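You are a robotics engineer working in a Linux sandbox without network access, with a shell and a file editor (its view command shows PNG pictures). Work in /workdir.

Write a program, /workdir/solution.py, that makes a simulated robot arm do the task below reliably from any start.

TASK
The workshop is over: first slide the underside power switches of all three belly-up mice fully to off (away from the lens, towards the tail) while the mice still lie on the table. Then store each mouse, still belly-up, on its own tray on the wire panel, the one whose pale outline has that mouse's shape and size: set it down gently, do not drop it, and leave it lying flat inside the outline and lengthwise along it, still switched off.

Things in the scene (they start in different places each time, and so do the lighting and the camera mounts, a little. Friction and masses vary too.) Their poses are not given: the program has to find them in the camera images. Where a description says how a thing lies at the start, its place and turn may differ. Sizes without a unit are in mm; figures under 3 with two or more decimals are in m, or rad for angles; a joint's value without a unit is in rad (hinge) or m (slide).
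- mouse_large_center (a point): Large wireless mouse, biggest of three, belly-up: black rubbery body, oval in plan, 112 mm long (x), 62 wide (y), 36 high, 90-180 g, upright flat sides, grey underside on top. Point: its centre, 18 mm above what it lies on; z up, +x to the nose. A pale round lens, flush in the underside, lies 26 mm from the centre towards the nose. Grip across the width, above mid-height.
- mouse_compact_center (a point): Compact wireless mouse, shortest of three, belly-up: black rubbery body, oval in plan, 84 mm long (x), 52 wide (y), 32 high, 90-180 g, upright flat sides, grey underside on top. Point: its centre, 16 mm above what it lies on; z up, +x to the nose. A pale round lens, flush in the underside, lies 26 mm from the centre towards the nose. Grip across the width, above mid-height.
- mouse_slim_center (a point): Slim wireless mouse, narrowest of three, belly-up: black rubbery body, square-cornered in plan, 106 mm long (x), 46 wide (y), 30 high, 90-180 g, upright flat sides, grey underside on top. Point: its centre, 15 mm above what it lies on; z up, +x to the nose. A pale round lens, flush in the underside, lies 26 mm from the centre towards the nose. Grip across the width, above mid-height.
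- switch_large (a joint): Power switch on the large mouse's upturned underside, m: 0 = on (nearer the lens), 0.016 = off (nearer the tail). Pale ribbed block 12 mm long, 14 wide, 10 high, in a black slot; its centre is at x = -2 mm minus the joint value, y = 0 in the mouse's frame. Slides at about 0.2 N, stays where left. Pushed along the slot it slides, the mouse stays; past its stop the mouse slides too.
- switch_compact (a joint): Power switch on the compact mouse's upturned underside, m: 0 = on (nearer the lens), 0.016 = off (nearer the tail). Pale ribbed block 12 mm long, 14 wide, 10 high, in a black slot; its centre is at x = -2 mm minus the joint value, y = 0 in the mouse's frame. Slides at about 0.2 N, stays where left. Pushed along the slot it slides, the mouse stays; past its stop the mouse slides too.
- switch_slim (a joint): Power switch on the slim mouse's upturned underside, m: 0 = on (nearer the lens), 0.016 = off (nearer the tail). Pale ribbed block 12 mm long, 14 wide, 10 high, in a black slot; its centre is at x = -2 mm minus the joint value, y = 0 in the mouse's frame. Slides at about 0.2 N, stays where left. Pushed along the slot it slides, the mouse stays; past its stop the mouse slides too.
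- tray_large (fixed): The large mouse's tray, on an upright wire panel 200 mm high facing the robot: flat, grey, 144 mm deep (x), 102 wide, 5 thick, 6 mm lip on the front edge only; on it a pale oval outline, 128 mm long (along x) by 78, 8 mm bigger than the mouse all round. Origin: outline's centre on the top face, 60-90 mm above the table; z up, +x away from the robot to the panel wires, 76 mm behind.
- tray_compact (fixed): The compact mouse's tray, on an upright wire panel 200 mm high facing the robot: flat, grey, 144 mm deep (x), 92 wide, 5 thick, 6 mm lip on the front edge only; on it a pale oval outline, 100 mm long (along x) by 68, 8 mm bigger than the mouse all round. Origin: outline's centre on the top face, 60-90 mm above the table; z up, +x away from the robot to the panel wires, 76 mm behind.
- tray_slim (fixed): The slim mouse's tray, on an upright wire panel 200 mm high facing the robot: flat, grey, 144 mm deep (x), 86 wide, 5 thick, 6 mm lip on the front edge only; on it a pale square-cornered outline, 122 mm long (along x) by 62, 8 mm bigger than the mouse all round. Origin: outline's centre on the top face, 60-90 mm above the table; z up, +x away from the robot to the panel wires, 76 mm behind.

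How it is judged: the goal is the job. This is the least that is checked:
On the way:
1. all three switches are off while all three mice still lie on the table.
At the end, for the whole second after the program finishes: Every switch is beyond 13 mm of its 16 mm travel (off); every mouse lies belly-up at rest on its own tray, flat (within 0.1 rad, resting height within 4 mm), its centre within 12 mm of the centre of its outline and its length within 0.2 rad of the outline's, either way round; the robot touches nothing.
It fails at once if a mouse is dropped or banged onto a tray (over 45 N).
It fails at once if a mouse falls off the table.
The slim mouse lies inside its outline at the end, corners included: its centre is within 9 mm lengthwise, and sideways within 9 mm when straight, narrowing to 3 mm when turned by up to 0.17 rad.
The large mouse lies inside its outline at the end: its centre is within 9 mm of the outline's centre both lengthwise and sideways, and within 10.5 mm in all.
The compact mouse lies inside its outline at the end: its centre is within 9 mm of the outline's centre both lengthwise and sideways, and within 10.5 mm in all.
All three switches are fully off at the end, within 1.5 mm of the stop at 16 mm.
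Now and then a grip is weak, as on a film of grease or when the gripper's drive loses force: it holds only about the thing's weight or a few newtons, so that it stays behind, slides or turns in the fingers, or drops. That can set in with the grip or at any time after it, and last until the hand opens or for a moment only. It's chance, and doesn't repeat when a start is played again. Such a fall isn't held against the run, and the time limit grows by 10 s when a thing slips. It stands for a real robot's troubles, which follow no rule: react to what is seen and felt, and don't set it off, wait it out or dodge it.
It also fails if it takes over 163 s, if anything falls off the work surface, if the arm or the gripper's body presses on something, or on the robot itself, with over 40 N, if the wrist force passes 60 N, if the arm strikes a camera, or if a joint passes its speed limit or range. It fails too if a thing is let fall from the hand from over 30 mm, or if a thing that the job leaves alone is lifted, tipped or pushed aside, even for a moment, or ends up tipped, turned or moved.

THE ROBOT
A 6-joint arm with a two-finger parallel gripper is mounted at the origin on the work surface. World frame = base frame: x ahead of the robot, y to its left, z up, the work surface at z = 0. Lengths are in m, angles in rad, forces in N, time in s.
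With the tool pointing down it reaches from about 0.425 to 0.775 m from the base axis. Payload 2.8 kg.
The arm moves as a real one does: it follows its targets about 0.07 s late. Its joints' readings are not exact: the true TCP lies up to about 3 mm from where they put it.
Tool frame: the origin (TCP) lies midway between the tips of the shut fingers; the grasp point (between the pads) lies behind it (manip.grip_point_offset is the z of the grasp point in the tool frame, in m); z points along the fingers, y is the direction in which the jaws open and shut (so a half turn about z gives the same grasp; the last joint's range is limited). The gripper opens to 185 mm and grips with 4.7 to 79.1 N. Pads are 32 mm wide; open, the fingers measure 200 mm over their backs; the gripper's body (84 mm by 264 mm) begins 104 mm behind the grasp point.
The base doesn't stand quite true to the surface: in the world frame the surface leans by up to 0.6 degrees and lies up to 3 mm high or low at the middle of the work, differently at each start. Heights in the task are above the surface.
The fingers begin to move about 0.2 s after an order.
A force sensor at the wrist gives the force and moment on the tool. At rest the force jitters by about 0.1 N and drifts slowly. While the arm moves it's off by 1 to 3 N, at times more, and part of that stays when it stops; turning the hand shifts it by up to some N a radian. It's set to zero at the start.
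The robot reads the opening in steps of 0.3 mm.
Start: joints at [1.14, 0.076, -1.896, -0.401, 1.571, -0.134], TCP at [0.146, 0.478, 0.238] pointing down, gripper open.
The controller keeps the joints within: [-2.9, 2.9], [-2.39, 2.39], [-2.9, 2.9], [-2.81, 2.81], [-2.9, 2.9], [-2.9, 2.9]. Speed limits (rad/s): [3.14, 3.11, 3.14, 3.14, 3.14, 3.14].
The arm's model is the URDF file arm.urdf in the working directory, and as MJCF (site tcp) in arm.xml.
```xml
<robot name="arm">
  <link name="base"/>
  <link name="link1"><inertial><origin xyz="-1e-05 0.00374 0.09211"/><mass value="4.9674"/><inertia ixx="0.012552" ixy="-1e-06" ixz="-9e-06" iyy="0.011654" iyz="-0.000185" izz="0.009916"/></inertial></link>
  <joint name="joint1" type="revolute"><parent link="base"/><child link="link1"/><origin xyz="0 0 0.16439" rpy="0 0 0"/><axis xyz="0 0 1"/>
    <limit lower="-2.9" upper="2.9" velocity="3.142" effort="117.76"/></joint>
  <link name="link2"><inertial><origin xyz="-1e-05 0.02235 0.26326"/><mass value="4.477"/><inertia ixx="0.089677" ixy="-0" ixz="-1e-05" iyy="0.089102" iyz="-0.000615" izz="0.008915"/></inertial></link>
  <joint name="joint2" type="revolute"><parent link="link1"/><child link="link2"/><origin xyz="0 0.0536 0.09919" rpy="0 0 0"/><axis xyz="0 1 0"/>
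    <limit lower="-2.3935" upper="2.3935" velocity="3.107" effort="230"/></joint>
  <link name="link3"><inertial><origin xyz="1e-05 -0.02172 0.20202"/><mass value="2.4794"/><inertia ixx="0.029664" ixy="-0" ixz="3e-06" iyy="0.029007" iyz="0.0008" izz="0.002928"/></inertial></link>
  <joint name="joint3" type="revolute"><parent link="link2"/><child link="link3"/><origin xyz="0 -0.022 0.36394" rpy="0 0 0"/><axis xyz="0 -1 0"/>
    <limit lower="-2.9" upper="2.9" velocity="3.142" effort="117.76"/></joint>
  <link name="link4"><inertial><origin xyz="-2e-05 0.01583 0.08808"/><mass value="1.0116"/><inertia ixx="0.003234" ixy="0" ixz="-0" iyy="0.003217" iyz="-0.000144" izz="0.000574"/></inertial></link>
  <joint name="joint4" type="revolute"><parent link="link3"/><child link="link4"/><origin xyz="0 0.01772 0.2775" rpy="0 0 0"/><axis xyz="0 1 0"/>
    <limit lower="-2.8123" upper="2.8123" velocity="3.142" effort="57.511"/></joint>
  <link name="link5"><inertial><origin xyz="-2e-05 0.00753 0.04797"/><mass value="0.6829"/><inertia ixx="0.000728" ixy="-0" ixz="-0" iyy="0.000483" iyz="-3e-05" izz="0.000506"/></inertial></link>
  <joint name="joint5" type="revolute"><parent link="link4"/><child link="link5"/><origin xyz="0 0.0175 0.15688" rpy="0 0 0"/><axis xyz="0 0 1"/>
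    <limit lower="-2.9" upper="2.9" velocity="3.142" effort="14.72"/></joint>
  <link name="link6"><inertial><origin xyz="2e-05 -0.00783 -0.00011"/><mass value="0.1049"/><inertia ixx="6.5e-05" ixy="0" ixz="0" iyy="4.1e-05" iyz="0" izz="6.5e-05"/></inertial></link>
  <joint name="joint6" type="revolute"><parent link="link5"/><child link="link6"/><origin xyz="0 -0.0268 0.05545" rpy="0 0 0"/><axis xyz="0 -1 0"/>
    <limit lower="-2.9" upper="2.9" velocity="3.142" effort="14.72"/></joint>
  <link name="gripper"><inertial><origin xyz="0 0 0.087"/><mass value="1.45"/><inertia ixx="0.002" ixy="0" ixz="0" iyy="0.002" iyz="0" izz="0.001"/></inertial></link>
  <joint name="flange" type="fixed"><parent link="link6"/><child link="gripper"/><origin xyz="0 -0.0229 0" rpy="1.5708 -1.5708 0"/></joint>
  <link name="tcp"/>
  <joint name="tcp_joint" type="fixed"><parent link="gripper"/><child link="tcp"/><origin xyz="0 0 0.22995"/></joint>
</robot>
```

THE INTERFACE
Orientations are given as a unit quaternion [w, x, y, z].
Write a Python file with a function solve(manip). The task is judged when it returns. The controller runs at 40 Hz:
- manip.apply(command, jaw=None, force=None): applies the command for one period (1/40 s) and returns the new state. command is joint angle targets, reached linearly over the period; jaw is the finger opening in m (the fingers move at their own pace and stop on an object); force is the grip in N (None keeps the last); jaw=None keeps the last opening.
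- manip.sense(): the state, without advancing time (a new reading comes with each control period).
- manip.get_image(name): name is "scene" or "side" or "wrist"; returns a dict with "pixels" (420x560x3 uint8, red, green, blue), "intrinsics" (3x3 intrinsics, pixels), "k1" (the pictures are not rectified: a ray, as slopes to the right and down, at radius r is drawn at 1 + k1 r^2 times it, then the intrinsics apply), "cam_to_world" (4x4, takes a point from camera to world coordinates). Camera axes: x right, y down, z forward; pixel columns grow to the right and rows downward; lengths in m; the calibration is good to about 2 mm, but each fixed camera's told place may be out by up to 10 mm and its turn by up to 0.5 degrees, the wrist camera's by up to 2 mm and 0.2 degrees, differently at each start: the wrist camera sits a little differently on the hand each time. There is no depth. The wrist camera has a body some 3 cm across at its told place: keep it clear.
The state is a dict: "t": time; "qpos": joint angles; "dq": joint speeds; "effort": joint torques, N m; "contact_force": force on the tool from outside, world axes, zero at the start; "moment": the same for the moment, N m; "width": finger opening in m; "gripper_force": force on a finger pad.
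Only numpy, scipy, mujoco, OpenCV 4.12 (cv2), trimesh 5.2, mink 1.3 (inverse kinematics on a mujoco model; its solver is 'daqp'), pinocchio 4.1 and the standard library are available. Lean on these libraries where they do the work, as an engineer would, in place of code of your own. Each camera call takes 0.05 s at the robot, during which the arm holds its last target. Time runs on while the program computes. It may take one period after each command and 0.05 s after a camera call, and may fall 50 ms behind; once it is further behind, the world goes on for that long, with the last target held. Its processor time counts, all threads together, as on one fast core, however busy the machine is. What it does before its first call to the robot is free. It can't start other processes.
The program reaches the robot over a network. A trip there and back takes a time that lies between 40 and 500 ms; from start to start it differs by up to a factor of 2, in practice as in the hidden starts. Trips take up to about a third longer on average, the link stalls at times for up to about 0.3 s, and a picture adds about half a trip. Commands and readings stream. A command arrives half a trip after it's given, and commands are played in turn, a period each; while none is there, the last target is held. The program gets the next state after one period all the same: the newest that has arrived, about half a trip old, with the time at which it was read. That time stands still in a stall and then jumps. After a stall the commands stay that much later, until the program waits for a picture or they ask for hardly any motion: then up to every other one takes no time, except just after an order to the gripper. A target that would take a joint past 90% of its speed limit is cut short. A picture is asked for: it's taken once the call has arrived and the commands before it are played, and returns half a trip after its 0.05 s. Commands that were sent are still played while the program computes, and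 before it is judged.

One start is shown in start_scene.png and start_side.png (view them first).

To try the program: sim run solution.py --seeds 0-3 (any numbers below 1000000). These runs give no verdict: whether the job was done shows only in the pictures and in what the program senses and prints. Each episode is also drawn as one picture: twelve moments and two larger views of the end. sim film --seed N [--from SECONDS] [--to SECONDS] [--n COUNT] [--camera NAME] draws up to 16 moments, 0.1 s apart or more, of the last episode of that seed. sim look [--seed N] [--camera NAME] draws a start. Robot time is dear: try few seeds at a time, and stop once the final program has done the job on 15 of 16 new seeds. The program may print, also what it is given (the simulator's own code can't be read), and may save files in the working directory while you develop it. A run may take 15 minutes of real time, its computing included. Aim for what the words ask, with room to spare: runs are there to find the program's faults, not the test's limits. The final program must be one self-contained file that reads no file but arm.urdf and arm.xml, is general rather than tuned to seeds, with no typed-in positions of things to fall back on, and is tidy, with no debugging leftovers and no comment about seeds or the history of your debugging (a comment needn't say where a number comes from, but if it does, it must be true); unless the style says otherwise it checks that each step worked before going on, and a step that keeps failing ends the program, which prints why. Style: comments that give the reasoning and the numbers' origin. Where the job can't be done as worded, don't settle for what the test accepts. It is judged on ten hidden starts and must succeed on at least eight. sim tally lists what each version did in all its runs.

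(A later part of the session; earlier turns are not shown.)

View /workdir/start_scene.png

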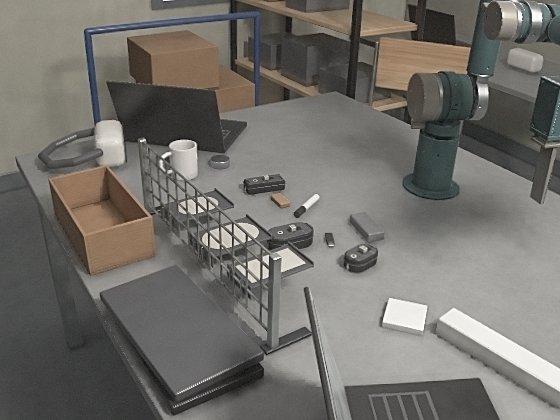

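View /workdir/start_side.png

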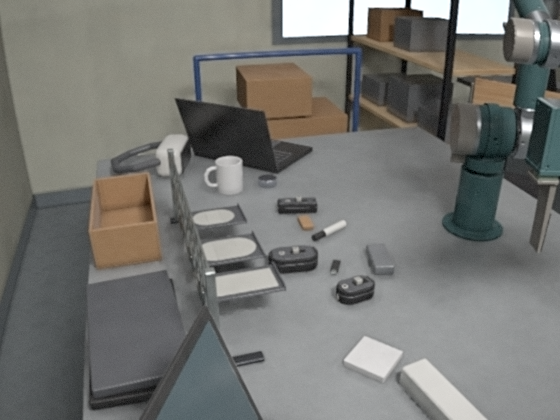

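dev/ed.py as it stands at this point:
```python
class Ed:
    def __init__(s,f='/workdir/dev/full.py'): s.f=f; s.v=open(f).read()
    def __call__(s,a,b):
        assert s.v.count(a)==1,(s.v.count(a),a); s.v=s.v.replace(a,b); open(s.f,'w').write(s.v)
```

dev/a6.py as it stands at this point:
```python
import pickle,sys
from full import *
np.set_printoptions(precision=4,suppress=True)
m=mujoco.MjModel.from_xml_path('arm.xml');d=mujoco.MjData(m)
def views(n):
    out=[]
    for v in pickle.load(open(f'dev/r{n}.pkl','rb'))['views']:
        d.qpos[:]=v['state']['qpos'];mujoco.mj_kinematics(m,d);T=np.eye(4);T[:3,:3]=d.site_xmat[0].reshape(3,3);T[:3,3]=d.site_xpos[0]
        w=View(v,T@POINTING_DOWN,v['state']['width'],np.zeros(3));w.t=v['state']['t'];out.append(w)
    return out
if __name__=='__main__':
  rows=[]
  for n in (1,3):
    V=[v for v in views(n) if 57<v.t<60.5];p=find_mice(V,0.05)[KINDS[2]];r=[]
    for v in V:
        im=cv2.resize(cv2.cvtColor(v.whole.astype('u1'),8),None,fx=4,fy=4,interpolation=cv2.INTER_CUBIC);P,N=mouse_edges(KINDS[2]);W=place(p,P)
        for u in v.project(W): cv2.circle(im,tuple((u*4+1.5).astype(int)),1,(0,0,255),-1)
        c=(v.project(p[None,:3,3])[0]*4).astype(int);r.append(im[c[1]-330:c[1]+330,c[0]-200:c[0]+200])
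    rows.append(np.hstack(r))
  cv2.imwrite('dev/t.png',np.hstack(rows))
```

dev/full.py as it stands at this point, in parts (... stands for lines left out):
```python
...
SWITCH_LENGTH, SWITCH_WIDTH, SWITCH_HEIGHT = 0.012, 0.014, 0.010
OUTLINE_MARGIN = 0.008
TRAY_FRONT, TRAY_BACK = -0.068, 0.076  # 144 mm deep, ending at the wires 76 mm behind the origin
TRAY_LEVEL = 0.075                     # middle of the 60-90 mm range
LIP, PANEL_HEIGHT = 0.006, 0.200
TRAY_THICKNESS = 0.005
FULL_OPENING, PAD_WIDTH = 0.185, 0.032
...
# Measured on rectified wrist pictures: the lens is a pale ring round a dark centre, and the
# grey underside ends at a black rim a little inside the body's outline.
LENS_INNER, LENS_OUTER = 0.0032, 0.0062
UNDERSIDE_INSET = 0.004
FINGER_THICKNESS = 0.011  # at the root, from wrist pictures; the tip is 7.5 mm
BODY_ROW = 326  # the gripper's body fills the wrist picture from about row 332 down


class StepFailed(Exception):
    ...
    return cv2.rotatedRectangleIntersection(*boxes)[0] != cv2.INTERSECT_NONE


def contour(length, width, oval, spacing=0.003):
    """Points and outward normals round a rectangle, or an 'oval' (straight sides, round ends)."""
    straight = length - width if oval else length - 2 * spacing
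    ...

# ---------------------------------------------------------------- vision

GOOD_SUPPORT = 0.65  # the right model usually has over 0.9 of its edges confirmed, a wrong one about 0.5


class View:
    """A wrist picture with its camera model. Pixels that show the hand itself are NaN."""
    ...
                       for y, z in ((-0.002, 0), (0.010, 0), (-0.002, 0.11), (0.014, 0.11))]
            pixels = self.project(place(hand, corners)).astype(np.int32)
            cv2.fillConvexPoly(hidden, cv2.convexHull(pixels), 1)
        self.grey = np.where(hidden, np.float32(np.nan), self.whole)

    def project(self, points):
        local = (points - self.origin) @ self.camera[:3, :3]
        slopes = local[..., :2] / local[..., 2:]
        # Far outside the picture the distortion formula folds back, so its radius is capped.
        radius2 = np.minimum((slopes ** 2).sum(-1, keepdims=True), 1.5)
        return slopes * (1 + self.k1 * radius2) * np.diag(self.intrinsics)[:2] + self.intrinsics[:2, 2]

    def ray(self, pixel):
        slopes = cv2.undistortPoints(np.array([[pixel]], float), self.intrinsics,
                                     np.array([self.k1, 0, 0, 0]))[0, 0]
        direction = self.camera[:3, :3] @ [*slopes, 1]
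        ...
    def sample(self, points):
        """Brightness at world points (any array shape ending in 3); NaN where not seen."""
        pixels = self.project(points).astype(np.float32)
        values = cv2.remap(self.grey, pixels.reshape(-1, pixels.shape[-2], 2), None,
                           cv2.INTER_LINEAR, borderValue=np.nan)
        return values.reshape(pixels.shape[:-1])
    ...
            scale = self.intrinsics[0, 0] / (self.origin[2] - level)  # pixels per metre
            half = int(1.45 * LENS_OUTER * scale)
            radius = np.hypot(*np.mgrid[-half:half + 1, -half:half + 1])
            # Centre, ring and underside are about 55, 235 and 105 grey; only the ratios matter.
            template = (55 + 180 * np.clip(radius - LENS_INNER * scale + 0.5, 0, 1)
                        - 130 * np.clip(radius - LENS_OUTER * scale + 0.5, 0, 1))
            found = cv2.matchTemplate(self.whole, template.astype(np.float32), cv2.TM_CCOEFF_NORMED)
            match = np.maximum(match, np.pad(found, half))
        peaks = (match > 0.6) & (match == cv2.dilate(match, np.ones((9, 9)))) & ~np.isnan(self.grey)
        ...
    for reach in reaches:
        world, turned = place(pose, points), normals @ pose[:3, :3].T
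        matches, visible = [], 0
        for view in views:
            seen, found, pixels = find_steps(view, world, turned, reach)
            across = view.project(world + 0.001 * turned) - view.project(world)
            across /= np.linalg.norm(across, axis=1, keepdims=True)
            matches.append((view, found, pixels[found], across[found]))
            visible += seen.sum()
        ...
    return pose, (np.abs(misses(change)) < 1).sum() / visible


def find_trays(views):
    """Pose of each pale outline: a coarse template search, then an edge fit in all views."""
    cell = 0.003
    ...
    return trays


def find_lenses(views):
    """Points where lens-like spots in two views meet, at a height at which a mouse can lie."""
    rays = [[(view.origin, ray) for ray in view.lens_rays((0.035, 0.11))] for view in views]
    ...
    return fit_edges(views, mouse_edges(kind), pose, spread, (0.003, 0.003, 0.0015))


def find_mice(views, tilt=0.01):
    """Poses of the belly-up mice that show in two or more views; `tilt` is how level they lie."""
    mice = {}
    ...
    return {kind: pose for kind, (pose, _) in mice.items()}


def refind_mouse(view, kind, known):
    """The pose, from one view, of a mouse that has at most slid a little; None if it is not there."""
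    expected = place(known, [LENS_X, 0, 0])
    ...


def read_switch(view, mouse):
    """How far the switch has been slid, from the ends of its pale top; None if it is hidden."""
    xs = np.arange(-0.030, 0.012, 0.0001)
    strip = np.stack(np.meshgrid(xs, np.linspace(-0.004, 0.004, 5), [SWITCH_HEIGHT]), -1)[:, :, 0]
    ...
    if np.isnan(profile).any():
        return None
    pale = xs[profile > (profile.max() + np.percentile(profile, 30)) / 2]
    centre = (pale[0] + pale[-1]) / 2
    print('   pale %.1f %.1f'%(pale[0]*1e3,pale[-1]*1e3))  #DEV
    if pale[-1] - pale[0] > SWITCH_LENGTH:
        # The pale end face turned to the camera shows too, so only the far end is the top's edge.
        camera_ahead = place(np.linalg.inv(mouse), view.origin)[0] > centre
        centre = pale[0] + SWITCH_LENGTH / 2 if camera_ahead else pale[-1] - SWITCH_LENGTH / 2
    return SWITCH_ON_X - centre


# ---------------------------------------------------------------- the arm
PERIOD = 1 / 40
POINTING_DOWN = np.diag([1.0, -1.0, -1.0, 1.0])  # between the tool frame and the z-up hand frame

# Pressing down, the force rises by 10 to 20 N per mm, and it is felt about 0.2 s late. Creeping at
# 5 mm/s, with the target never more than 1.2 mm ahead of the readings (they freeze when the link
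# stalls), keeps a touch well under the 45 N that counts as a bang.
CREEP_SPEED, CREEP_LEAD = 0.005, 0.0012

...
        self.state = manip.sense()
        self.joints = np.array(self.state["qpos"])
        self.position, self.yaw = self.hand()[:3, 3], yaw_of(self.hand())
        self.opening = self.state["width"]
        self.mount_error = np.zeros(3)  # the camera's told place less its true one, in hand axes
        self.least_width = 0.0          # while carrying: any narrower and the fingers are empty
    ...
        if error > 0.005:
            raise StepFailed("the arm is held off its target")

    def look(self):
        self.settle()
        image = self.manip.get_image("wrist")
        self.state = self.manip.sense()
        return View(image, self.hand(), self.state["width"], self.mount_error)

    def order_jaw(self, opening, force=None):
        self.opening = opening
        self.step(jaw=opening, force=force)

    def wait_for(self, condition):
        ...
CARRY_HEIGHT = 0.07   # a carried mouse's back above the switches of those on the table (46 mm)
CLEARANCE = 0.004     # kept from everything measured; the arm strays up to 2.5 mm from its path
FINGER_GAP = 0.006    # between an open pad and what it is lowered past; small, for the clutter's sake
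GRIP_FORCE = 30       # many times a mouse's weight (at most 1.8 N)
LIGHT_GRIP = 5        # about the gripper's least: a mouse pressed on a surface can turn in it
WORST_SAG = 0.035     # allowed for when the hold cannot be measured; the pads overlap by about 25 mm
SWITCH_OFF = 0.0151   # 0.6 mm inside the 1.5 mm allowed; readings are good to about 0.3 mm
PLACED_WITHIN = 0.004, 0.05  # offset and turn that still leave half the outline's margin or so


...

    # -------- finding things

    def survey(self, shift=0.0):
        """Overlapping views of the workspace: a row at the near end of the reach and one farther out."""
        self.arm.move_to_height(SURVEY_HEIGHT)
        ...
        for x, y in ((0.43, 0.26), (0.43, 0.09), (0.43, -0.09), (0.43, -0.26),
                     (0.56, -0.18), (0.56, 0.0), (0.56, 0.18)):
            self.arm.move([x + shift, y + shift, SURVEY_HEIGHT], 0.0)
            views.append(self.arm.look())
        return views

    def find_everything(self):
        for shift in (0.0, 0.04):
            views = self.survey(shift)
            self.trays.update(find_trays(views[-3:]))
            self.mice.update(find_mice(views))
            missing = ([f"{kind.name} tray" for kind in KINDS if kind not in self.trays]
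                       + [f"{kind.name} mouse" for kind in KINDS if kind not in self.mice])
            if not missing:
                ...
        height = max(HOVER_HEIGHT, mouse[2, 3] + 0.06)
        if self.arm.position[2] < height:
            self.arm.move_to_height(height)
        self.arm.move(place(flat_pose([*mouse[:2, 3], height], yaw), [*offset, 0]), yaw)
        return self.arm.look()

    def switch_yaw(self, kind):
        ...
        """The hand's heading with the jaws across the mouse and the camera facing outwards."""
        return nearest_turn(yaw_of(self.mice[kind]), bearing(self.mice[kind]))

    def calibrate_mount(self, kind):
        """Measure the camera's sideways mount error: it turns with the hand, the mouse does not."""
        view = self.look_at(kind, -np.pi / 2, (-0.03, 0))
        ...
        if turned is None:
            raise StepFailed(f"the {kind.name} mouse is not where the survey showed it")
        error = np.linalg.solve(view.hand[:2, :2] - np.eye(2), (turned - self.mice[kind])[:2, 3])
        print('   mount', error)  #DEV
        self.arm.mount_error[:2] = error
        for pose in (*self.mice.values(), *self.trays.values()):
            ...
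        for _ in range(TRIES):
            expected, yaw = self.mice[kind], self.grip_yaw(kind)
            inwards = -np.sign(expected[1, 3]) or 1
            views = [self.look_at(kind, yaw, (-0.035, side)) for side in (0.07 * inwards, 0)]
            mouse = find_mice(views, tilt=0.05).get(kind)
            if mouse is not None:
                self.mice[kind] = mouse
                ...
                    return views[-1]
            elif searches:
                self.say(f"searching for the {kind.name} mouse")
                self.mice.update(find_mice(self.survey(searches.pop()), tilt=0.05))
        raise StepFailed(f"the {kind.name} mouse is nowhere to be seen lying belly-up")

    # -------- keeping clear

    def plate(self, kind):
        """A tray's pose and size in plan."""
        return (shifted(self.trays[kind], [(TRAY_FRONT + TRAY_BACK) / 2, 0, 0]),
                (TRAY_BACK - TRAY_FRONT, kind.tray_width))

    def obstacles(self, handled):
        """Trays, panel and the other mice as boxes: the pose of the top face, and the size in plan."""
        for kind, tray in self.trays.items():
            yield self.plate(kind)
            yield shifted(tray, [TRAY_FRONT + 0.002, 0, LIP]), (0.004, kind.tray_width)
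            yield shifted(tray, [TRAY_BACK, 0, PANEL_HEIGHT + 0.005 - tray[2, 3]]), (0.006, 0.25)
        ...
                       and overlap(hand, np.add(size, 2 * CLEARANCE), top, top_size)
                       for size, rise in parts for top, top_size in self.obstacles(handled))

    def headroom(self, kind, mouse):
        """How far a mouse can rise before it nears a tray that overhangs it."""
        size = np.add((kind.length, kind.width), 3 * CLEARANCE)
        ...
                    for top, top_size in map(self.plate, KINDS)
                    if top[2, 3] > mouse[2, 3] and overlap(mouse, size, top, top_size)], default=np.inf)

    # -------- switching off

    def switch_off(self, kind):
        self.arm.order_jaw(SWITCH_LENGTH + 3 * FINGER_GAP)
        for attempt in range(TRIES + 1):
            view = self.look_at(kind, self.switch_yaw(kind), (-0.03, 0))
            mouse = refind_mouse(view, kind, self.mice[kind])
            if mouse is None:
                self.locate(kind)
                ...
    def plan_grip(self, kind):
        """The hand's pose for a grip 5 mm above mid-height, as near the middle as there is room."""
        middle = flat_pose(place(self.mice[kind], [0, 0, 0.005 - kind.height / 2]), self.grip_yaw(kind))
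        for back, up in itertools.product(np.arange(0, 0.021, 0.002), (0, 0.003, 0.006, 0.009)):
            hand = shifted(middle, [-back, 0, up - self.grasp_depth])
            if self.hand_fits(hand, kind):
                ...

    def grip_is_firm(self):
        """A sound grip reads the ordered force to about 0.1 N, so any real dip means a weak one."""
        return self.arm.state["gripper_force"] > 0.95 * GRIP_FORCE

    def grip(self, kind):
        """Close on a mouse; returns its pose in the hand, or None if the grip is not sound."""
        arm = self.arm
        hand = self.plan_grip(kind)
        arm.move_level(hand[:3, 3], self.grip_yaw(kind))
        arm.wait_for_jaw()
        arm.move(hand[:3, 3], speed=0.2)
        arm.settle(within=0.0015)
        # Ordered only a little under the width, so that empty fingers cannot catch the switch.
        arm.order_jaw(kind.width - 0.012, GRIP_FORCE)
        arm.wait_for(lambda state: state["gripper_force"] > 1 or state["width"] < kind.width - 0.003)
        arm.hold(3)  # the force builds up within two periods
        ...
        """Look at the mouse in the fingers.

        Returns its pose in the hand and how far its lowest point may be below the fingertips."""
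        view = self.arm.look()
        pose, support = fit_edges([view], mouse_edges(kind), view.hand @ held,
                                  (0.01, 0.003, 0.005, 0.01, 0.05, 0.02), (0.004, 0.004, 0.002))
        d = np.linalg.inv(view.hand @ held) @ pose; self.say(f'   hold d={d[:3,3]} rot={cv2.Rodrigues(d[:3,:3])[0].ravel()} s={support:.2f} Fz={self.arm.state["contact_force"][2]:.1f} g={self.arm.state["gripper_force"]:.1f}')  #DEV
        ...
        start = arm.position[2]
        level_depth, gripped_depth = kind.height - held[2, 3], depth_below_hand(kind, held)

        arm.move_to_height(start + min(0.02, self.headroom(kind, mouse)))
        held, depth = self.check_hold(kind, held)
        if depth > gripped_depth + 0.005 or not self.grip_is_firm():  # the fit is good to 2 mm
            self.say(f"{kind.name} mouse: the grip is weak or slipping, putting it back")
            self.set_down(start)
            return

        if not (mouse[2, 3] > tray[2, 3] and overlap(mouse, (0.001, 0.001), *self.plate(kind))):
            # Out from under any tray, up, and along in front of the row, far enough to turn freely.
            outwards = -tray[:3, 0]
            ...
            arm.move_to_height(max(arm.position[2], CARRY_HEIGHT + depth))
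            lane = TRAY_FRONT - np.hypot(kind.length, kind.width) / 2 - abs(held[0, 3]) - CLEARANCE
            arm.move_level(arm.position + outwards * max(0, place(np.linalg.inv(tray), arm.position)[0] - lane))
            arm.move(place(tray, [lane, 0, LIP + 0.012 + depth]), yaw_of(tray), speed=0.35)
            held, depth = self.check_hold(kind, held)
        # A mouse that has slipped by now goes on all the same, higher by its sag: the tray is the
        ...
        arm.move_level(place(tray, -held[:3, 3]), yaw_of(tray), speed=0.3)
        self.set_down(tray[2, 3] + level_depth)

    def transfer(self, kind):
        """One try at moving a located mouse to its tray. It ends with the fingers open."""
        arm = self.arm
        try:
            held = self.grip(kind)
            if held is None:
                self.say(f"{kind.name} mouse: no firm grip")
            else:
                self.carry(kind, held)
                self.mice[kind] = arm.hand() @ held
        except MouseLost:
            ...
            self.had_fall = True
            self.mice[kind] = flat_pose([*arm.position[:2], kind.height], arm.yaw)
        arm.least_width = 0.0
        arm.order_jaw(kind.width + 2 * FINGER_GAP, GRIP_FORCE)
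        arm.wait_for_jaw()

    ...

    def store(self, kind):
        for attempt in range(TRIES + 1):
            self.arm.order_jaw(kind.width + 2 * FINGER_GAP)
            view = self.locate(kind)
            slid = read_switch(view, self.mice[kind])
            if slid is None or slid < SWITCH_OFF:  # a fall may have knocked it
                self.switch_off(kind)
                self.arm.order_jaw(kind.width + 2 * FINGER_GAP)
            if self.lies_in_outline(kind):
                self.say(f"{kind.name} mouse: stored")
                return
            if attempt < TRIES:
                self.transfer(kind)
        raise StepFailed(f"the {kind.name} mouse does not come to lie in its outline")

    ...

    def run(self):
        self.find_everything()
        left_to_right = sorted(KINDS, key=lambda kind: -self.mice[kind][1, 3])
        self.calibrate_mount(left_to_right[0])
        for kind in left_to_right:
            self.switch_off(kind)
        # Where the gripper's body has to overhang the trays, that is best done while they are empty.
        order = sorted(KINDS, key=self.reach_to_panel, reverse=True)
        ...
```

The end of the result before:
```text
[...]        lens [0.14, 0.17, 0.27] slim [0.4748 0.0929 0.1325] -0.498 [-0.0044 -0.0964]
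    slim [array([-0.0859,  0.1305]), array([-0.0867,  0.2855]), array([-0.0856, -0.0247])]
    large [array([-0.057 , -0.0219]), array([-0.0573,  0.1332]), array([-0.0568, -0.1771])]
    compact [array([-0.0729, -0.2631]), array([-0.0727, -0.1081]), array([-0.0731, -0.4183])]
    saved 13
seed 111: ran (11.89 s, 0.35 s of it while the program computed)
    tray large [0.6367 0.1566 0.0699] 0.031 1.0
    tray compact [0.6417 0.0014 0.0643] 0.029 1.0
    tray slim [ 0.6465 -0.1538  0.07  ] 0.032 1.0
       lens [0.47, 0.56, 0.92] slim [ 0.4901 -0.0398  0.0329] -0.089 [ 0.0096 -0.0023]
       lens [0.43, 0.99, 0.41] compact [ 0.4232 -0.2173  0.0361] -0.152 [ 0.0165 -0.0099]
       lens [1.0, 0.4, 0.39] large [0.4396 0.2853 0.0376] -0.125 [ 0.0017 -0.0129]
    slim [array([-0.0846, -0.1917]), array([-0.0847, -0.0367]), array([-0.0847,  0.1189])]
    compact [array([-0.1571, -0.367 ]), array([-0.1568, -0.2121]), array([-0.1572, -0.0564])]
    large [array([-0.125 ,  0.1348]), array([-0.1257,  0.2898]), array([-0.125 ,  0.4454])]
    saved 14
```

```bash
cd /workdir; ls . dev | head -120; python - <<'E'
import pickle,cv2,numpy as np
rows=[]
for n,idx in [(9,[0,1,2,8]),(10,[2,3,4,10])]:
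    V=pickle.load(open(f'dev/r{n}.pkl','rb'))['views']
    rows.append(np.hstack([V[i]['pixels'][:300,60:500,::-1] for i in idx]))
V=[pickle.load(open(f'dev/r{n}.pkl','rb'))['views'][i] for n,i in [(11,2),(12,1),(13,1),(14,2)]]
rows.append(np.hstack([v['pixels'][:300,60:500,::-1] for v in V]))
cv2.imwrite('dev/t.png',np.vstack(rows))
E
```

View /workdir/dev/t.png

```text
.:
arm.urdf
arm.xml
dev
pics
start_scene.png
start_side.png

dev:
a0.py
a1.py
a2.py
a3.py
a4.py
a5.py
a6.py
a7.py
ed.py
full.py
inj.py
m0.png
m1.png
mont.py
o1.txt
p0.pkl
p0.py
p1.py
plot.py
r0.pkl
r1.pkl
r10.pkl
r11.pkl
r12.pkl
r13.pkl
r14.pkl
r2.pkl
r3.pkl
r4.pkl
r5.pkl
r6.pkl
r7.pkl
r8.pkl
r9.pkl
rec.py
s0.pkl
s1.pkl
side_100.png
side_101.png
side_102.png
side_103.png
side_104.png
side_105.png
side_106.png
side_107.png
side_108.png
side_109.png
side_110.png
side_111.png
side_112.png
side_113.png
side_114.png
side_115.png
side_116.png
side_117.png
side_118.png
side_119.png
side_120.png
side_121.png
side_122.png
side_123.png
side_124.png
side_125.png
side_126.png
side_127.png
side_128.png
side_129.png
side_130.png
side_131.png
side_132.png
side_133.png
side_134.png
side_135.png
side_136.png
side_137.png
side_138.png
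side_139.png
side_140.png
side_141.png
side_142.png
side_143.png
side_144.png
side_145.png
side_146.png
side_147.png
surv.py
t.png
t2.png
t3.png
task.py
task2.py
try.py
try_inj.py
try_s.py
vision.py
vision2.py
```

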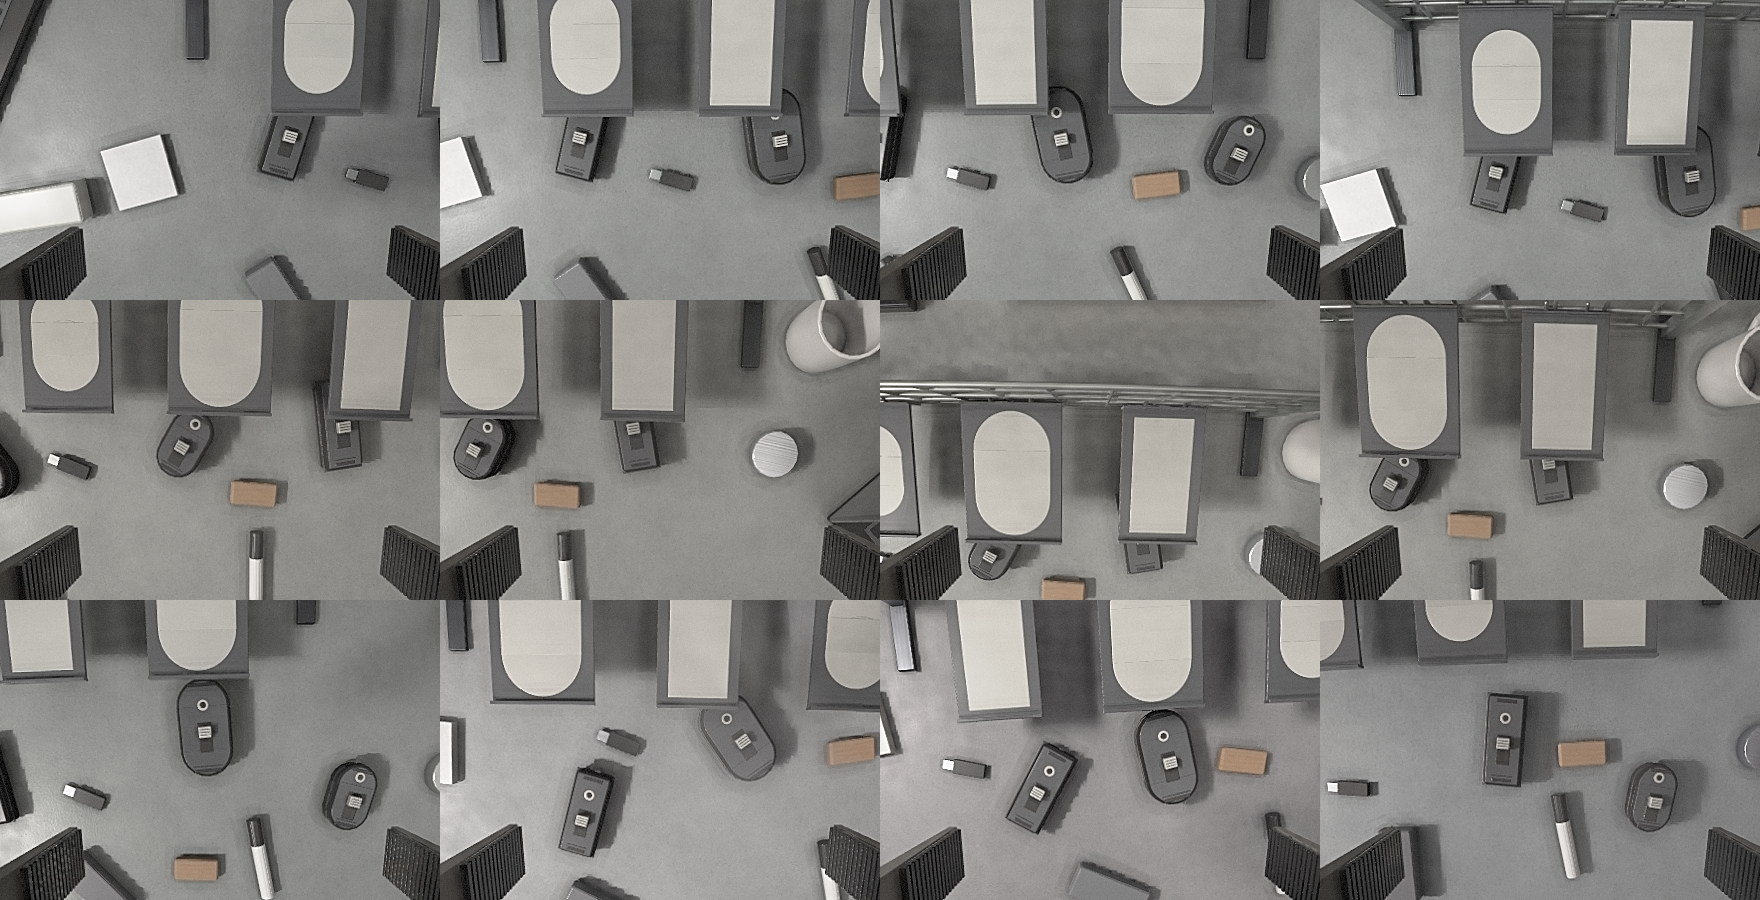

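```bash
cd /workdir/dev; cp full.py full_v2.py; python - <<'E'
from ed import Ed
r=Ed()
def between(a,b,new):
    i=r.v.index(a); j=r.v.index(b,i); r(r.v[i:j],new)

# ---- occlusion by the trays
r('''def contour(''','''def plate(kind, tray):
    """The middle of a tray's top face, and its size in plan."""
    return (shifted(tray, [(TRAY_FRONT + TRAY_BACK) / 2, 0, 0]),
            (TRAY_BACK - TRAY_FRONT, kind.tray_width))


def contour(''')
r('''        self.grey = np.where(hidden, np.float32(np.nan), self.whole)
''','''        self.grey = np.where(hidden, np.float32(np.nan), self.whole)
        self.grey_below_trays = self.grey.copy()

    def mask_trays(self, trays):
        """Mark what the trays hide, so that it does not count against a mouse partly under one."""
        for kind, tray in trays.items():
            middle, size = plate(kind, tray)
            rim = np.vstack([contour(*size, oval=False)[0] + [0, 0, z] for z in (-TRAY_THICKNESS, LIP)])
            pixels = self.project(place(middle, rim)).astype(np.int32)
            cv2.fillConvexPoly(self.grey_below_trays, cv2.convexHull(pixels), np.nan)
''')
r('''        values = cv2.remap(self.grey, pixels''','''        grey = self.grey_below_trays if points[..., 2].mean() < LOWEST_TRAY else self.grey
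        values = cv2.remap(grey, pixels''')
r('''TRAY_LEVEL = 0.075                     # middle of the 60-90 mm range
''','''LOWEST_TRAY, HIGHEST_TRAY = 0.060, 0.090
''')

# ---- shared template search
between('def find_trays','def find_lenses','''def search_level(views, level, cell, templates):
    """Best matches, best first, of templates in the views rectified onto the plane z = level.

    `templates` are (yaw, picture) pairs with the thing's origin at the picture's centre."""
    xs, ys = np.arange(0.35, 0.80, cell), np.arange(-0.5, 0.5, cell)  # a little over the reach
    grid = np.stack([*np.meshgrid(xs, ys, indexing="ij"), np.full((len(xs), len(ys)), level)], -1)
    matches = []
    for view in views:
        plan = np.nan_to_num(view.sample(grid), nan=UNDERSIDE_GREY)
        for yaw, template in templates:
            match = cv2.matchTemplate(plan, template, cv2.TM_CCOEFF_NORMED)
            _, score, _, (column, row) = cv2.minMaxLoc(match)
            centre = grid[row + template.shape[0] // 2, column + template.shape[1] // 2]
            matches.append((score, flat_pose(centre, yaw)))
    return [pose for _, pose in sorted(matches, key=lambda match: -match[0])]


def draw_template(shapes, yaw, cell, radius, background):
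    """Convex shapes, given as (outline points, grey), painted in turn and turned by `yaw`."""
    half = int(radius / cell)
    picture = np.full((2 * half + 1, 2 * half + 1), background, np.uint8)
    for points, grey in shapes:
        pixels = place(flat_pose([0, 0, 0], yaw), points)[:, 1::-1] / cell + half
        cv2.fillConvexPoly(picture, cv2.convexHull(np.int32(16 * pixels)), grey, cv2.LINE_AA, shift=4)
    return picture.astype(np.float32)


def find_trays(views):
    """Pose of each pale outline: a coarse template search, then an edge fit in all views."""
    trays, cell = {}, 0.003
    for kind in KINDS:
        edges = outline_edges(kind)
        templates = []
        for yaw in np.linspace(-0.3, 0.3, 7):  # the panel faces the robot
            picture = draw_template([(edges[0], PALE_GREY)], yaw, cell, kind.length / 2 + 0.018,
                                    UNDERSIDE_GREY)
            beside = int((kind.length - kind.width) / 2 / cell)  # keep to the tray's own width
            templates.append((yaw, picture[:, beside:-beside].copy()))
        for guess in search_level(views, (LOWEST_TRAY + HIGHEST_TRAY) / 2, cell, templates)[:6]:
            pose, support = fit_edges(views, edges, guess, (0.02, 0.02, 0.02, 0.01, 0.01, 0.2),
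                                      (0.010, 0.005, 0.002))
            if support > GOOD_SUPPORT:
                trays[kind] = flat_pose(pose[:3, 3], yaw_of(pose))
                print('tray',kind.name,pose[:3,3],round(yaw_of(pose),3),round(support,2))  #DEV
                break
    return trays


''')
r('''UNDERSIDE_INSET = 0.004
''','''UNDERSIDE_INSET = 0.004
SLOT_ENDS, SLOT_WIDTH = (-0.027, 0.007), 0.016
DARK_GREY, UNDERSIDE_GREY, PALE_GREY = 55, 105, 235  # typical; the matching ignores gain and offset
''')
r('''            # Centre, ring and underside are about 55, 235 and 105 grey; only the ratios matter.
            template = (55 + 180 * np.clip(radius - LENS_INNER * scale + 0.5, 0, 1)
                        - 130 * np.clip(radius - LENS_OUTER * scale + 0.5, 0, 1))
''','''            steps = [edge * scale + blur for edge in (LENS_INNER, LENS_OUTER) for blur in (-0.5, 0.5)]
            template = np.interp(radius, steps, [DARK_GREY, PALE_GREY, PALE_GREY, UNDERSIDE_GREY])
''')
between('def find_mice','def refind_mouse','''def find_by_tail(views, kind, others):
    """A mouse on the table whose nose and lens are under a tray, by its tail half; or None."""
    cell, origin = 0.0015, np.array([-kind.length / 4, 0, 0])

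    def tail_of(inset):
        points = contour(kind.length - 2 * inset, kind.width - 2 * inset, kind.oval)[0]
        return points[points[:, 0] < 0.005] - origin

    def box(xs, width):
        return np.array([(x, y, 0) for x in xs for y in (-width / 2, width / 2)]) - origin

    templates = []
    for slid, yaw in itertools.product((0.001, SWITCH_TRAVEL), np.linspace(-0.9, 0.9, 13)):
        switch = SWITCH_ON_X - slid + np.array([-0.5, 0.5]) * SWITCH_LENGTH
        shapes = [(tail_of(0), DARK_GREY), (tail_of(UNDERSIDE_INSET), UNDERSIDE_GREY),
                  (box(SLOT_ENDS, SLOT_WIDTH), DARK_GREY), (box(switch, SWITCH_WIDTH), PALE_GREY)]
        templates.append((yaw, draw_template(shapes, yaw, cell, 0.034, UNDERSIDE_GREY)))
    for view in views:
        for mouse in others:  # blank out the mice already known, which would match about as well
            cv2.fillConvexPoly(view.grey_below_trays, cv2.convexHull(np.int32(view.project(
                place(mouse, contour(0.07, 0.04, oval=False)[0])))), np.nan)
    fits = [fit_edges(views, underside_edges(kind), shifted(guess, -origin),
                      (0.01, 0.01, 0.005, 0.01, 0.01, 0.2), (0.004, 0.003, 0.0015))
            for guess in search_level(views, kind.height, cell, templates)[:6]]
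    print('   tail',kind.name,[(round(float(s),2),p[:3,3],round(yaw_of(p),2)) for p,s in fits])  #DEV
    pose, support = max(fits, key=lambda fit: fit[1])
    return pose if support > TAIL_SUPPORT else None


def find_mice(views, wanted=KINDS, tilt=0.01):
    """Poses of the belly-up mice that show in two or more views; `tilt` is how level they lie."""
    best = {}
    for lens in find_lenses(views):
        fits = {kind: fit_mouse(views, lens, kind, (0.01, 0.01, 0.01, tilt, tilt, 0.2))
                for kind in KINDS}
        kind = max(fits, key=lambda kind: fits[kind][1])
        pose = fits[kind][0]; print('   lens',[round(float(f[1]),2) for f in fits.values()],kind.name,pose[:3,3],round(yaw_of(pose),3),pose[2,:2])  #DEV
        if fits[kind][1] > best.get(kind, (None, GOOD_SUPPORT))[1]:
            best[kind] = fits[kind]
    mice = {kind: pose for kind, (pose, _) in best.items()}
    for kind in wanted:
        if kind not in mice and (pose := find_by_tail(views, kind, mice.values())) is not None:
            mice[kind] = pose
    return mice


''')
r('''GOOD_SUPPORT = 0.65  # the right model usually has over 0.9 of its edges confirmed, a wrong one about 0.5
''','''GOOD_SUPPORT = 0.65  # the right model usually has over 0.9 of its edges confirmed, a wrong one about 0.5
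TAIL_SUPPORT = 0.75  # stricter, as half a rim is less telling than a whole mouse
''')
between("    centre = (pale[0] + pale[-1]) / 2\n","    return SWITCH_ON_X - centre",'''    print('   pale %.1f %.1f'%(pale[0]*1e3,pale[-1]*1e3))  #DEV
    # The end face turned to the camera may look pale too, so only the far end is the top's edge.
    # Blur takes about 0.2 mm off each end of the pale patch.
    half = SWITCH_LENGTH / 2 - 0.0002
    camera_ahead = place(np.linalg.inv(mouse), view.origin)[0] > pale.mean()
    centre = pale[0] + half if camera_ahead else pale[-1] - half
''')
r('from the ends of its pale top;','from an end of its pale top;')
r("SWITCH_OFF = 0.0151   # 0.6 mm inside the 1.5 mm allowed; readings are good to about 0.3 mm","SWITCH_OFF = 0.015    # 0.5 mm inside the 1.5 mm allowed; at the stop, readings scatter by 0.4 mm")

# ---- job
r('''            views.append(self.arm.look())
        return views
''','''            views.append(self.look())
        return views
''')
r('''    def survey(self''','''    def look(self):
        view = self.arm.look()
        view.mask_trays(self.trays)
        return view

    def survey(self''')
r('''            self.mice.update(find_mice(views))
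''','''            for view in views:
                view.mask_trays(self.trays)
            self.mice.update(find_mice(views))
''')
r('''[*offset, 0]), yaw)
        return self.arm.look()''','''[*offset, 0]), yaw)
        return self.look()''')
between('    def calibrate_mount','        print(\'   mount\'','''    def calibrate_mount(self):
        """Measure the camera's sideways mount error: it turns with the hand, a tray does not."""
        kind = max(KINDS, key=lambda kind: self.trays[kind][1, 3])  # nearest the survey's end
        tray = self.trays[kind]
        self.arm.move_level(tray[:3, 3] + [-0.02, 0.05, 0], -np.pi / 2)
        view = self.look()
        turned, support = fit_edges([view], outline_edges(kind), tray,
                                    (0.01, 0.01, 1e-5, 1e-4, 1e-4, 0.01), (0.008, 0.002))
        if support < GOOD_SUPPORT:
            raise StepFailed(f"the {kind.name} tray is not where the survey showed it")
        error = np.linalg.solve(view.hand[:2, :2] - np.eye(2), (turned - tray)[:2, 3])
''')
r("self.calibrate_mount(left_to_right[0])\n        for kind in left_to_right:","self.calibrate_mount()\n        for kind in sorted(KINDS, key=lambda kind: -self.mice[kind][1, 3]):")
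r("        left_to_right = sorted(KINDS, key=lambda kind: -self.mice[kind][1, 3])\n","")
r("(-0.035, side)","(-0.045, side)")
r("find_mice(views, tilt=0.05).get(kind)","find_mice(views, [kind], tilt=0.05).get(kind)")
r("find_mice(self.survey(searches.pop()), tilt=0.05)","find_mice(self.survey(searches.pop()), [kind], tilt=0.05)")
between('    def plate(self','    def obstacles','')
r("yield self.plate(kind)","yield plate(kind, tray)")
between('    def headroom','    # -------- switching off','''    def headroom(self, top, size):
        """The height from a rectangle's top face up to a tray that overhangs it; inf if none does."""
        plates = [plate(kind, tray) for kind, tray in self.trays.items()]
        return min([middle[2, 3] - TRAY_THICKNESS - top[2, 3] for middle, plate_size in plates
                    if middle[2, 3] > top[2, 3] and overlap(top, size, middle, plate_size)],
                   default=np.inf)

    def way_out(self, top, size):
        """The shortest move straight away from the panel after which no tray overhangs a rectangle."""
        outwards = -self.trays[KINDS[0]][:3, 0]  # the trays share one panel
        for distance in itertools.count(0, 0.002):
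            if self.headroom(flat_pose(distance * outwards, 0) @ top, size) == np.inf:
                return distance * outwards

''')
r('''    def switch_off(self, kind):
        self.arm.order_jaw(SWITCH_LENGTH + 3 * FINGER_GAP)
        for attempt in range(TRIES + 1):
            view = self.look_at(kind, self.switch_yaw(kind), (-0.03, 0))
''','''    def pull_needed(self, kind, spare=0.0):
        """The move that gives the camera the lens, and a finger the room ahead of the switch."""
        length = LENS_X + LENS_OUTER + CLEARANCE + spare
        return self.way_out(shifted(self.mice[kind], [length / 2, 0, 0]),
                            (length, PAD_WIDTH + 2 * (CLEARANCE + spare)))

    def pull_out(self, kind, _held):
        """Slide a lightly gripped mouse along the table, no farther than needed: there is clutter."""
        self.arm.move_level(self.arm.position + self.pull_needed(kind, spare=0.003), speed=0.05)
        self.arm.settle()

    def uncover(self, kind):
        for attempt in range(TRIES + 1):
            if not self.pull_needed(kind).any():
                return
            if attempt < TRIES:
                self.say(f"{kind.name} mouse: sliding it out from under a tray")
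                self.handle(kind, LIGHT_GRIP, self.pull_out)
                self.locate(kind)
        raise StepFailed(f"the {kind.name} mouse does not come out from under the tray")

    def switch_off(self, kind):
        self.uncover(kind)
        self.arm.order_jaw(SWITCH_LENGTH + 3 * FINGER_GAP)
        for attempt in range(TRIES + 1):
            view = self.look_at(kind, self.switch_yaw(kind), (-0.06, 0))  # the camera nearly overhead
''')
r('''        for back, up in itertools.product(np.arange(0, 0.021, 0.002), (0, 0.003, 0.006, 0.009)):''','''        farthest = (kind.length - kind.width + PAD_WIDTH) / 2 - 0.004  # 4 mm of pad on the flat sides
        for back, up in itertools.product(np.arange(0, farthest, 0.002), (0, 0.003, 0.006, 0.009)):''')
r("> 0.95 * GRIP_FORCE","> 0.95 * self.arm.force")
r('''    def order_jaw(self, opening, force=None):
        self.opening = opening
''','''    def order_jaw(self, opening, force=GRIP_FORCE):
        self.opening, self.force = opening, force
''')
r('''self.opening = self.state["width"]''','''self.opening, self.force = self.state["width"], GRIP_FORCE''')
g='''GRIP_FORCE = 30       # many times a mouse's weight (at most 1.8 N)
LIGHT_GRIP = 5        # about the gripper's least: a mouse pressed on a surface can turn in it
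'''
r(g,'')
r('''

# Pressing down,''','''
GRIP_FORCE = 30  # many times a mouse's weight (at most 1.8 N)
LIGHT_GRIP = 5   # about the gripper's least: a mouse that is pressed on a surface gives way in it

# Pressing down,''')
r("def grip(self, kind):","def grip(self, kind, force):")
r("        hand = self.plan_grip(kind)\n","        arm.order_jaw(kind.width + 2 * FINGER_GAP)\n        hand = self.plan_grip(kind)\n")
r("arm.order_jaw(kind.width - 0.012, GRIP_FORCE)","arm.order_jaw(kind.width - 0.012, force)")
r("        view = self.arm.look()\n        pose, support","        view = self.look()\n        pose, support")
r('''        arm.move_to_height(start + min(0.02, self.headroom(kind, mouse)))
''','''        # Off the surface, and out from under any tray, which would also hide the mouse.
        footprint = np.add((kind.length, kind.width), 3 * CLEARANCE)
        arm.move_to_height(start + min(0.022, self.headroom(mouse, footprint) - 1.5 * CLEARANCE))
        arm.move_level(arm.position + self.way_out(mouse, footprint))
''')
between("        if not (mouse[2, 3] > tray[2, 3] and","            arm.move(place(tray, [lane",'''        if not (mouse[2, 3] > tray[2, 3] and overlap(mouse, (0.001, 0.001), *plate(kind, tray))):
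            # Up, and along a lane in front of the trays that is far enough out to turn freely in.
            arm.move_to_height(max(arm.position[2], CARRY_HEIGHT + depth))
            lane = TRAY_FRONT - np.hypot(kind.length, kind.width) / 2 - abs(held[0, 3]) - CLEARANCE
            ahead, aside, _ = place(np.linalg.inv(tray), arm.position)
            arm.move_level(place(tray, [min(ahead, lane), aside, 0]))
''')
r('''    def transfer(self, kind):
        """One try at moving a located mouse to its tray. It ends with the fingers open."""''','''    def handle(self, kind, force, action):
        """Grip a located mouse, do `action` with it and open the fingers, whatever became of it."""''')
r("held = self.grip(kind)","held = self.grip(kind, force)")
r("                self.carry(kind, held)","                action(kind, held)")
r("arm.order_jaw(kind.width + 2 * FINGER_GAP, GRIP_FORCE)","arm.order_jaw(kind.width + 2 * FINGER_GAP)")
r("self.transfer(kind)","self.handle(kind, GRIP_FORCE, self.carry)")
r('''                self.switch_off(kind)
                self.arm.order_jaw(kind.width + 2 * FINGER_GAP)
''','''                self.switch_off(kind)
''')
E
cd ..; cat > dev/a8.py <<'E'
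import sys,time,full
from a6 import *
for n in map(int,sys.argv[1:]):
  VV=views(n)
  for V in ([VV[:7],VV[7:14]] if n in (9,10) else [VV[:7]]):
    print('==',n);T=find_trays(V[4:7])
    for v in V: v.mask_trays(T)
    t=time.time();M=find_mice(V);print('t',time.time()-t)
    if n not in (9,10):
      for k in KINDS:
        V=views(n)[:7]
        for v in V: v.mask_trays(T)
        p=find_by_tail(V,k,[m for j,m in M.items() if j!=k]); print('  ERR',None if p is None else (p-M[k])[:3,3])
E
python dev/a8.py 9 10 12 3 | sed 's/array//g;s/np.float64//g'
```

```text
== 9
tray large [ 0.5902 -0.14    0.0908] 0.002 1.0
tray compact [0.5894 0.1706 0.0802] 0.003 1.0
tray slim [0.5897 0.0152 0.0735] 0.003 1.0
   lens [0.97, 0.54, 0.41] large [ 0.4964 -0.0379  0.0398] 0.19 [-0.0022 -0.0126]
   lens [0.44, 1.0, 0.36] compact [ 0.4793 -0.2422  0.0366] -0.4 [ 0.002  -0.0189]
   tail slim [(0.96, ([0.4999, 0.1867, 0.0327]), (-0.27)), (0.75, ([0.5118, 0.1833, 0.0329]), (-0.27)), (0.14, ([0.4416, 0.1841, 0.036 ]), (-0.15)), (0.11, ([0.4393, 0.1853, 0.0312]), (0.11)), (0.91, ([0.5094, 0.184 , 0.0326]), (-0.27)), (0.92, ([0.4998, 0.1867, 0.0326]), (-0.27))]
t 2.3062522411346436
== 9
tray large [ 0.5903 -0.1399  0.091 ] 0.003 1.0
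tray compact [0.5893 0.1706 0.0803] 0.004 1.0
tray slim [0.5898 0.0153 0.0734] 0.002 1.0
   lens [0.99, 0.44, 0.32] large [ 0.4963 -0.0378  0.0398] 0.189 [ 0.0009 -0.0142]
   lens [0.4, 1.0, 0.46] compact [ 0.4794 -0.2422  0.0367] -0.4 [ 0.0038 -0.0036]
   tail slim [(0.07, ([0.49  , 0.2288, 0.0306]), (0.43)), (0.1, ([0.4645, 0.2169, 0.0329]), (0.27)), (0.08, ([0.4876, 0.401 , 0.0372]), (0.35)), (0.14, ([0.5046, 0.2273, 0.0285]), (-0.02)), (0.1, ([0.481 , 0.228 , 0.0307]), (-0.02)), (0.13, ([0.5045, 0.2288, 0.0319]), (0.31))]
t 1.85752534866333
== 10
tray large [ 0.5885 -0.0811  0.0871] -0.023 1.0
tray compact [0.5918 0.0743 0.075 ] -0.026 1.0
tray slim [ 0.5853 -0.2364  0.0761] -0.023 1.0
   lens [1.0, 0.51, 0.36] large [0.4688 0.2197 0.0355] 0.617 [ 0.0076 -0.0071]
   lens [0.46, 0.98, 0.4] compact [ 0.4865 -0.0399  0.0307] -0.54 [ 0.0083 -0.0059]
   tail slim [(0.04, ([0.5514, 0.3169, 0.0026]), (0.28)), (0.2, ([0.4437, 0.3793, 0.0133]), (0.28)), (0.06, ([0.4425, 0.366 , 0.0304]), (-0.21)), (0.16, ([0.4953, 0.2932, 0.0294]), (0.5)), (0.09, ([ 0.616 , -0.3781,  0.0314]), (0.87)), (0.13, ([0.4742, 0.1158, 0.0239]), (-0.02))]
t 2.2257702350616455
== 10
tray large [ 0.5884 -0.0809  0.0872] -0.023 1.0
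tray compact [0.5915 0.0745 0.0749] -0.021 1.0
tray slim [ 0.5851 -0.2363  0.0758] -0.022 1.0
   lens [1.0, 0.44, 0.36] large [0.4686 0.2198 0.0352] 0.617 [ 0.0088 -0.0151]
   lens [0.35, 0.97, 0.37] compact [ 0.4863 -0.0397  0.0307] -0.541 [ 0.0075 -0.002 ]
   tail slim [(0.06, ([0.4469, 0.2478, 0.0265]), (0.71)), (0.05, ([0.4338, 0.2521, 0.0244]), (0.65)), (0.33, ([0.4322, 0.2539, 0.0292]), (0.62)), (0.04, ([0.4321, 0.2544, 0.0272]), (-0.25)), (0.33, ([0.445 , 0.2633, 0.0325]), (0.61)), (0.09, ([0.443 , 0.2681, 0.0305]), (0.83))]
t 2.4142746925354004
== 12
tray large [0.6013 0.2125 0.088 ] -0.018 1.0
tray compact [ 0.5961 -0.0981  0.0857] -0.025 0.99
tray slim [0.5988 0.0573 0.0632] -0.017 1.0
   lens [0.46, 0.6, 0.99] slim [0.4035 0.189  0.0301] -0.283 [ 0.0045 -0.037 ]
   lens [0.92, 0.34, 0.35] large [0.4965 0.0061 0.035 ] 0.621 [ 0.0088 -0.0162]
   lens [0.37, 1.0, 0.42] compact [ 0.4587 -0.2787  0.0319] -0.387 [-0.0005  0.0044]
t 1.1191191673278809
   tail large [(0.02, ([ 0.4864, -0.1591,  0.0352]), (0.07)), (0.09, ([ 0.4914, -0.3339,  0.0502]), (0.06)), (0.96, ([0.4966, 0.0061, 0.0347]), (0.62)), (0.06, ([ 0.4803, -0.3344,  0.0476]), (-0.12)), (0.02, ([ 0.4831, -0.1602,  0.0368]), (-0.29)), (0.02, ([ 0.4846, -0.1605,  0.0351]), (0.27))]
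  ERR [ 0.0001  0.0001 -0.0003]
   tail compact [(0.05, ([0.4334, 0.2361, 0.0368]), (0.15)), (0.19, ([0.4596, 0.1788, 0.0308]), (-0.07)), (0.07, ([0.4242, 0.235 , 0.0318]), (-0.13)), (0.19, ([0.4531, 0.1794, 0.0312]), (-0.11)), (0.15, ([0.4589, 0.1834, 0.0298]), (0.18)), (0.01, ([0.411 , 0.2229, 0.032 ]), (0.3))]
  ERR None
   tail slim [(0.14, ([0.4454, 0.1864, 0.0303]), (0.44)), (0.13, ([0.4481, 0.1864, 0.0306]), (0.29)), (0.16, ([0.4494, 0.1842, 0.0323]), (0.12)), (0.17, ([0.4476, 0.183 , 0.0318]), (-0.05)), (0.79, ([0.4093, 0.1874, 0.0299]), (-0.29)), (0.13, ([0.4473, 0.1877, 0.0328]), (0.65))]
  ERR [ 0.0058 -0.0017 -0.0001]
== 3
tray large [ 0.6258 -0.1518  0.0657] 0.01 1.0
tray compact [0.6214 0.1587 0.0644] 0.013 1.0
tray slim [0.6235 0.0033 0.0738] 0.012 0.96
   lens [0.45, 0.99, 0.39] compact [ 0.5032 -0.1922  0.0312] -0.446 [ 0.0127 -0.0119]
   lens [0.46, 0.56, 0.95] slim [0.5128 0.0141 0.0294] -0.325 [ 0.0144 -0.0003]
   lens [1.0, 0.47, 0.35] large [0.4445 0.2734 0.0362] 0.337 [0.0094 0.0097]
t 1.229191541671753
   tail large [(1.0, ([0.4445, 0.2734, 0.036 ]), (0.34)), (0.27, ([0.4416, 0.3691, 0.0264]), (-0.01)), (0.75, ([0.4446, 0.2733, 0.0375]), (0.34)), (0.2, ([0.4449, 0.3689, 0.0269]), (0.08)), (0.65, ([0.4506, 0.2758, 0.0355]), (0.34)), (0.29, ([0.4433, 0.2774, 0.0342]), (0.62))]
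  ERR [-0.      0.0001 -0.0003]
   tail compact [(0.99, ([ 0.503 , -0.1921,  0.031 ]), (-0.44)), (1.0, ([ 0.5029, -0.1921,  0.031 ]), (-0.44)), (0.85, ([ 0.5035, -0.1923,  0.0312]), (-0.45)), (1.0, ([ 0.503 , -0.1921,  0.031 ]), (-0.44)), (0.99, ([ 0.503 , -0.1921,  0.031 ]), (-0.44)), (1.0, ([ 0.503 , -0.1921,  0.031 ]), (-0.44))]
  ERR [-0.0003  0.0001 -0.0001]
   tail slim [(0.94, ([0.5127, 0.0141, 0.0291]), (-0.32)), (0.95, ([0.5127, 0.0141, 0.0291]), (-0.32)), (0.95, ([0.5127, 0.0141, 0.0291]), (-0.32)), (0.9, ([0.522 , 0.011 , 0.0293]), (-0.33)), (0.2, ([0.5112, 0.0093, 0.03  ]), (-0.64)), (0.94, ([0.5127, 0.0141, 0.0291]), (-0.32))]
  ERR [-0.0002  0.     -0.0003]
```

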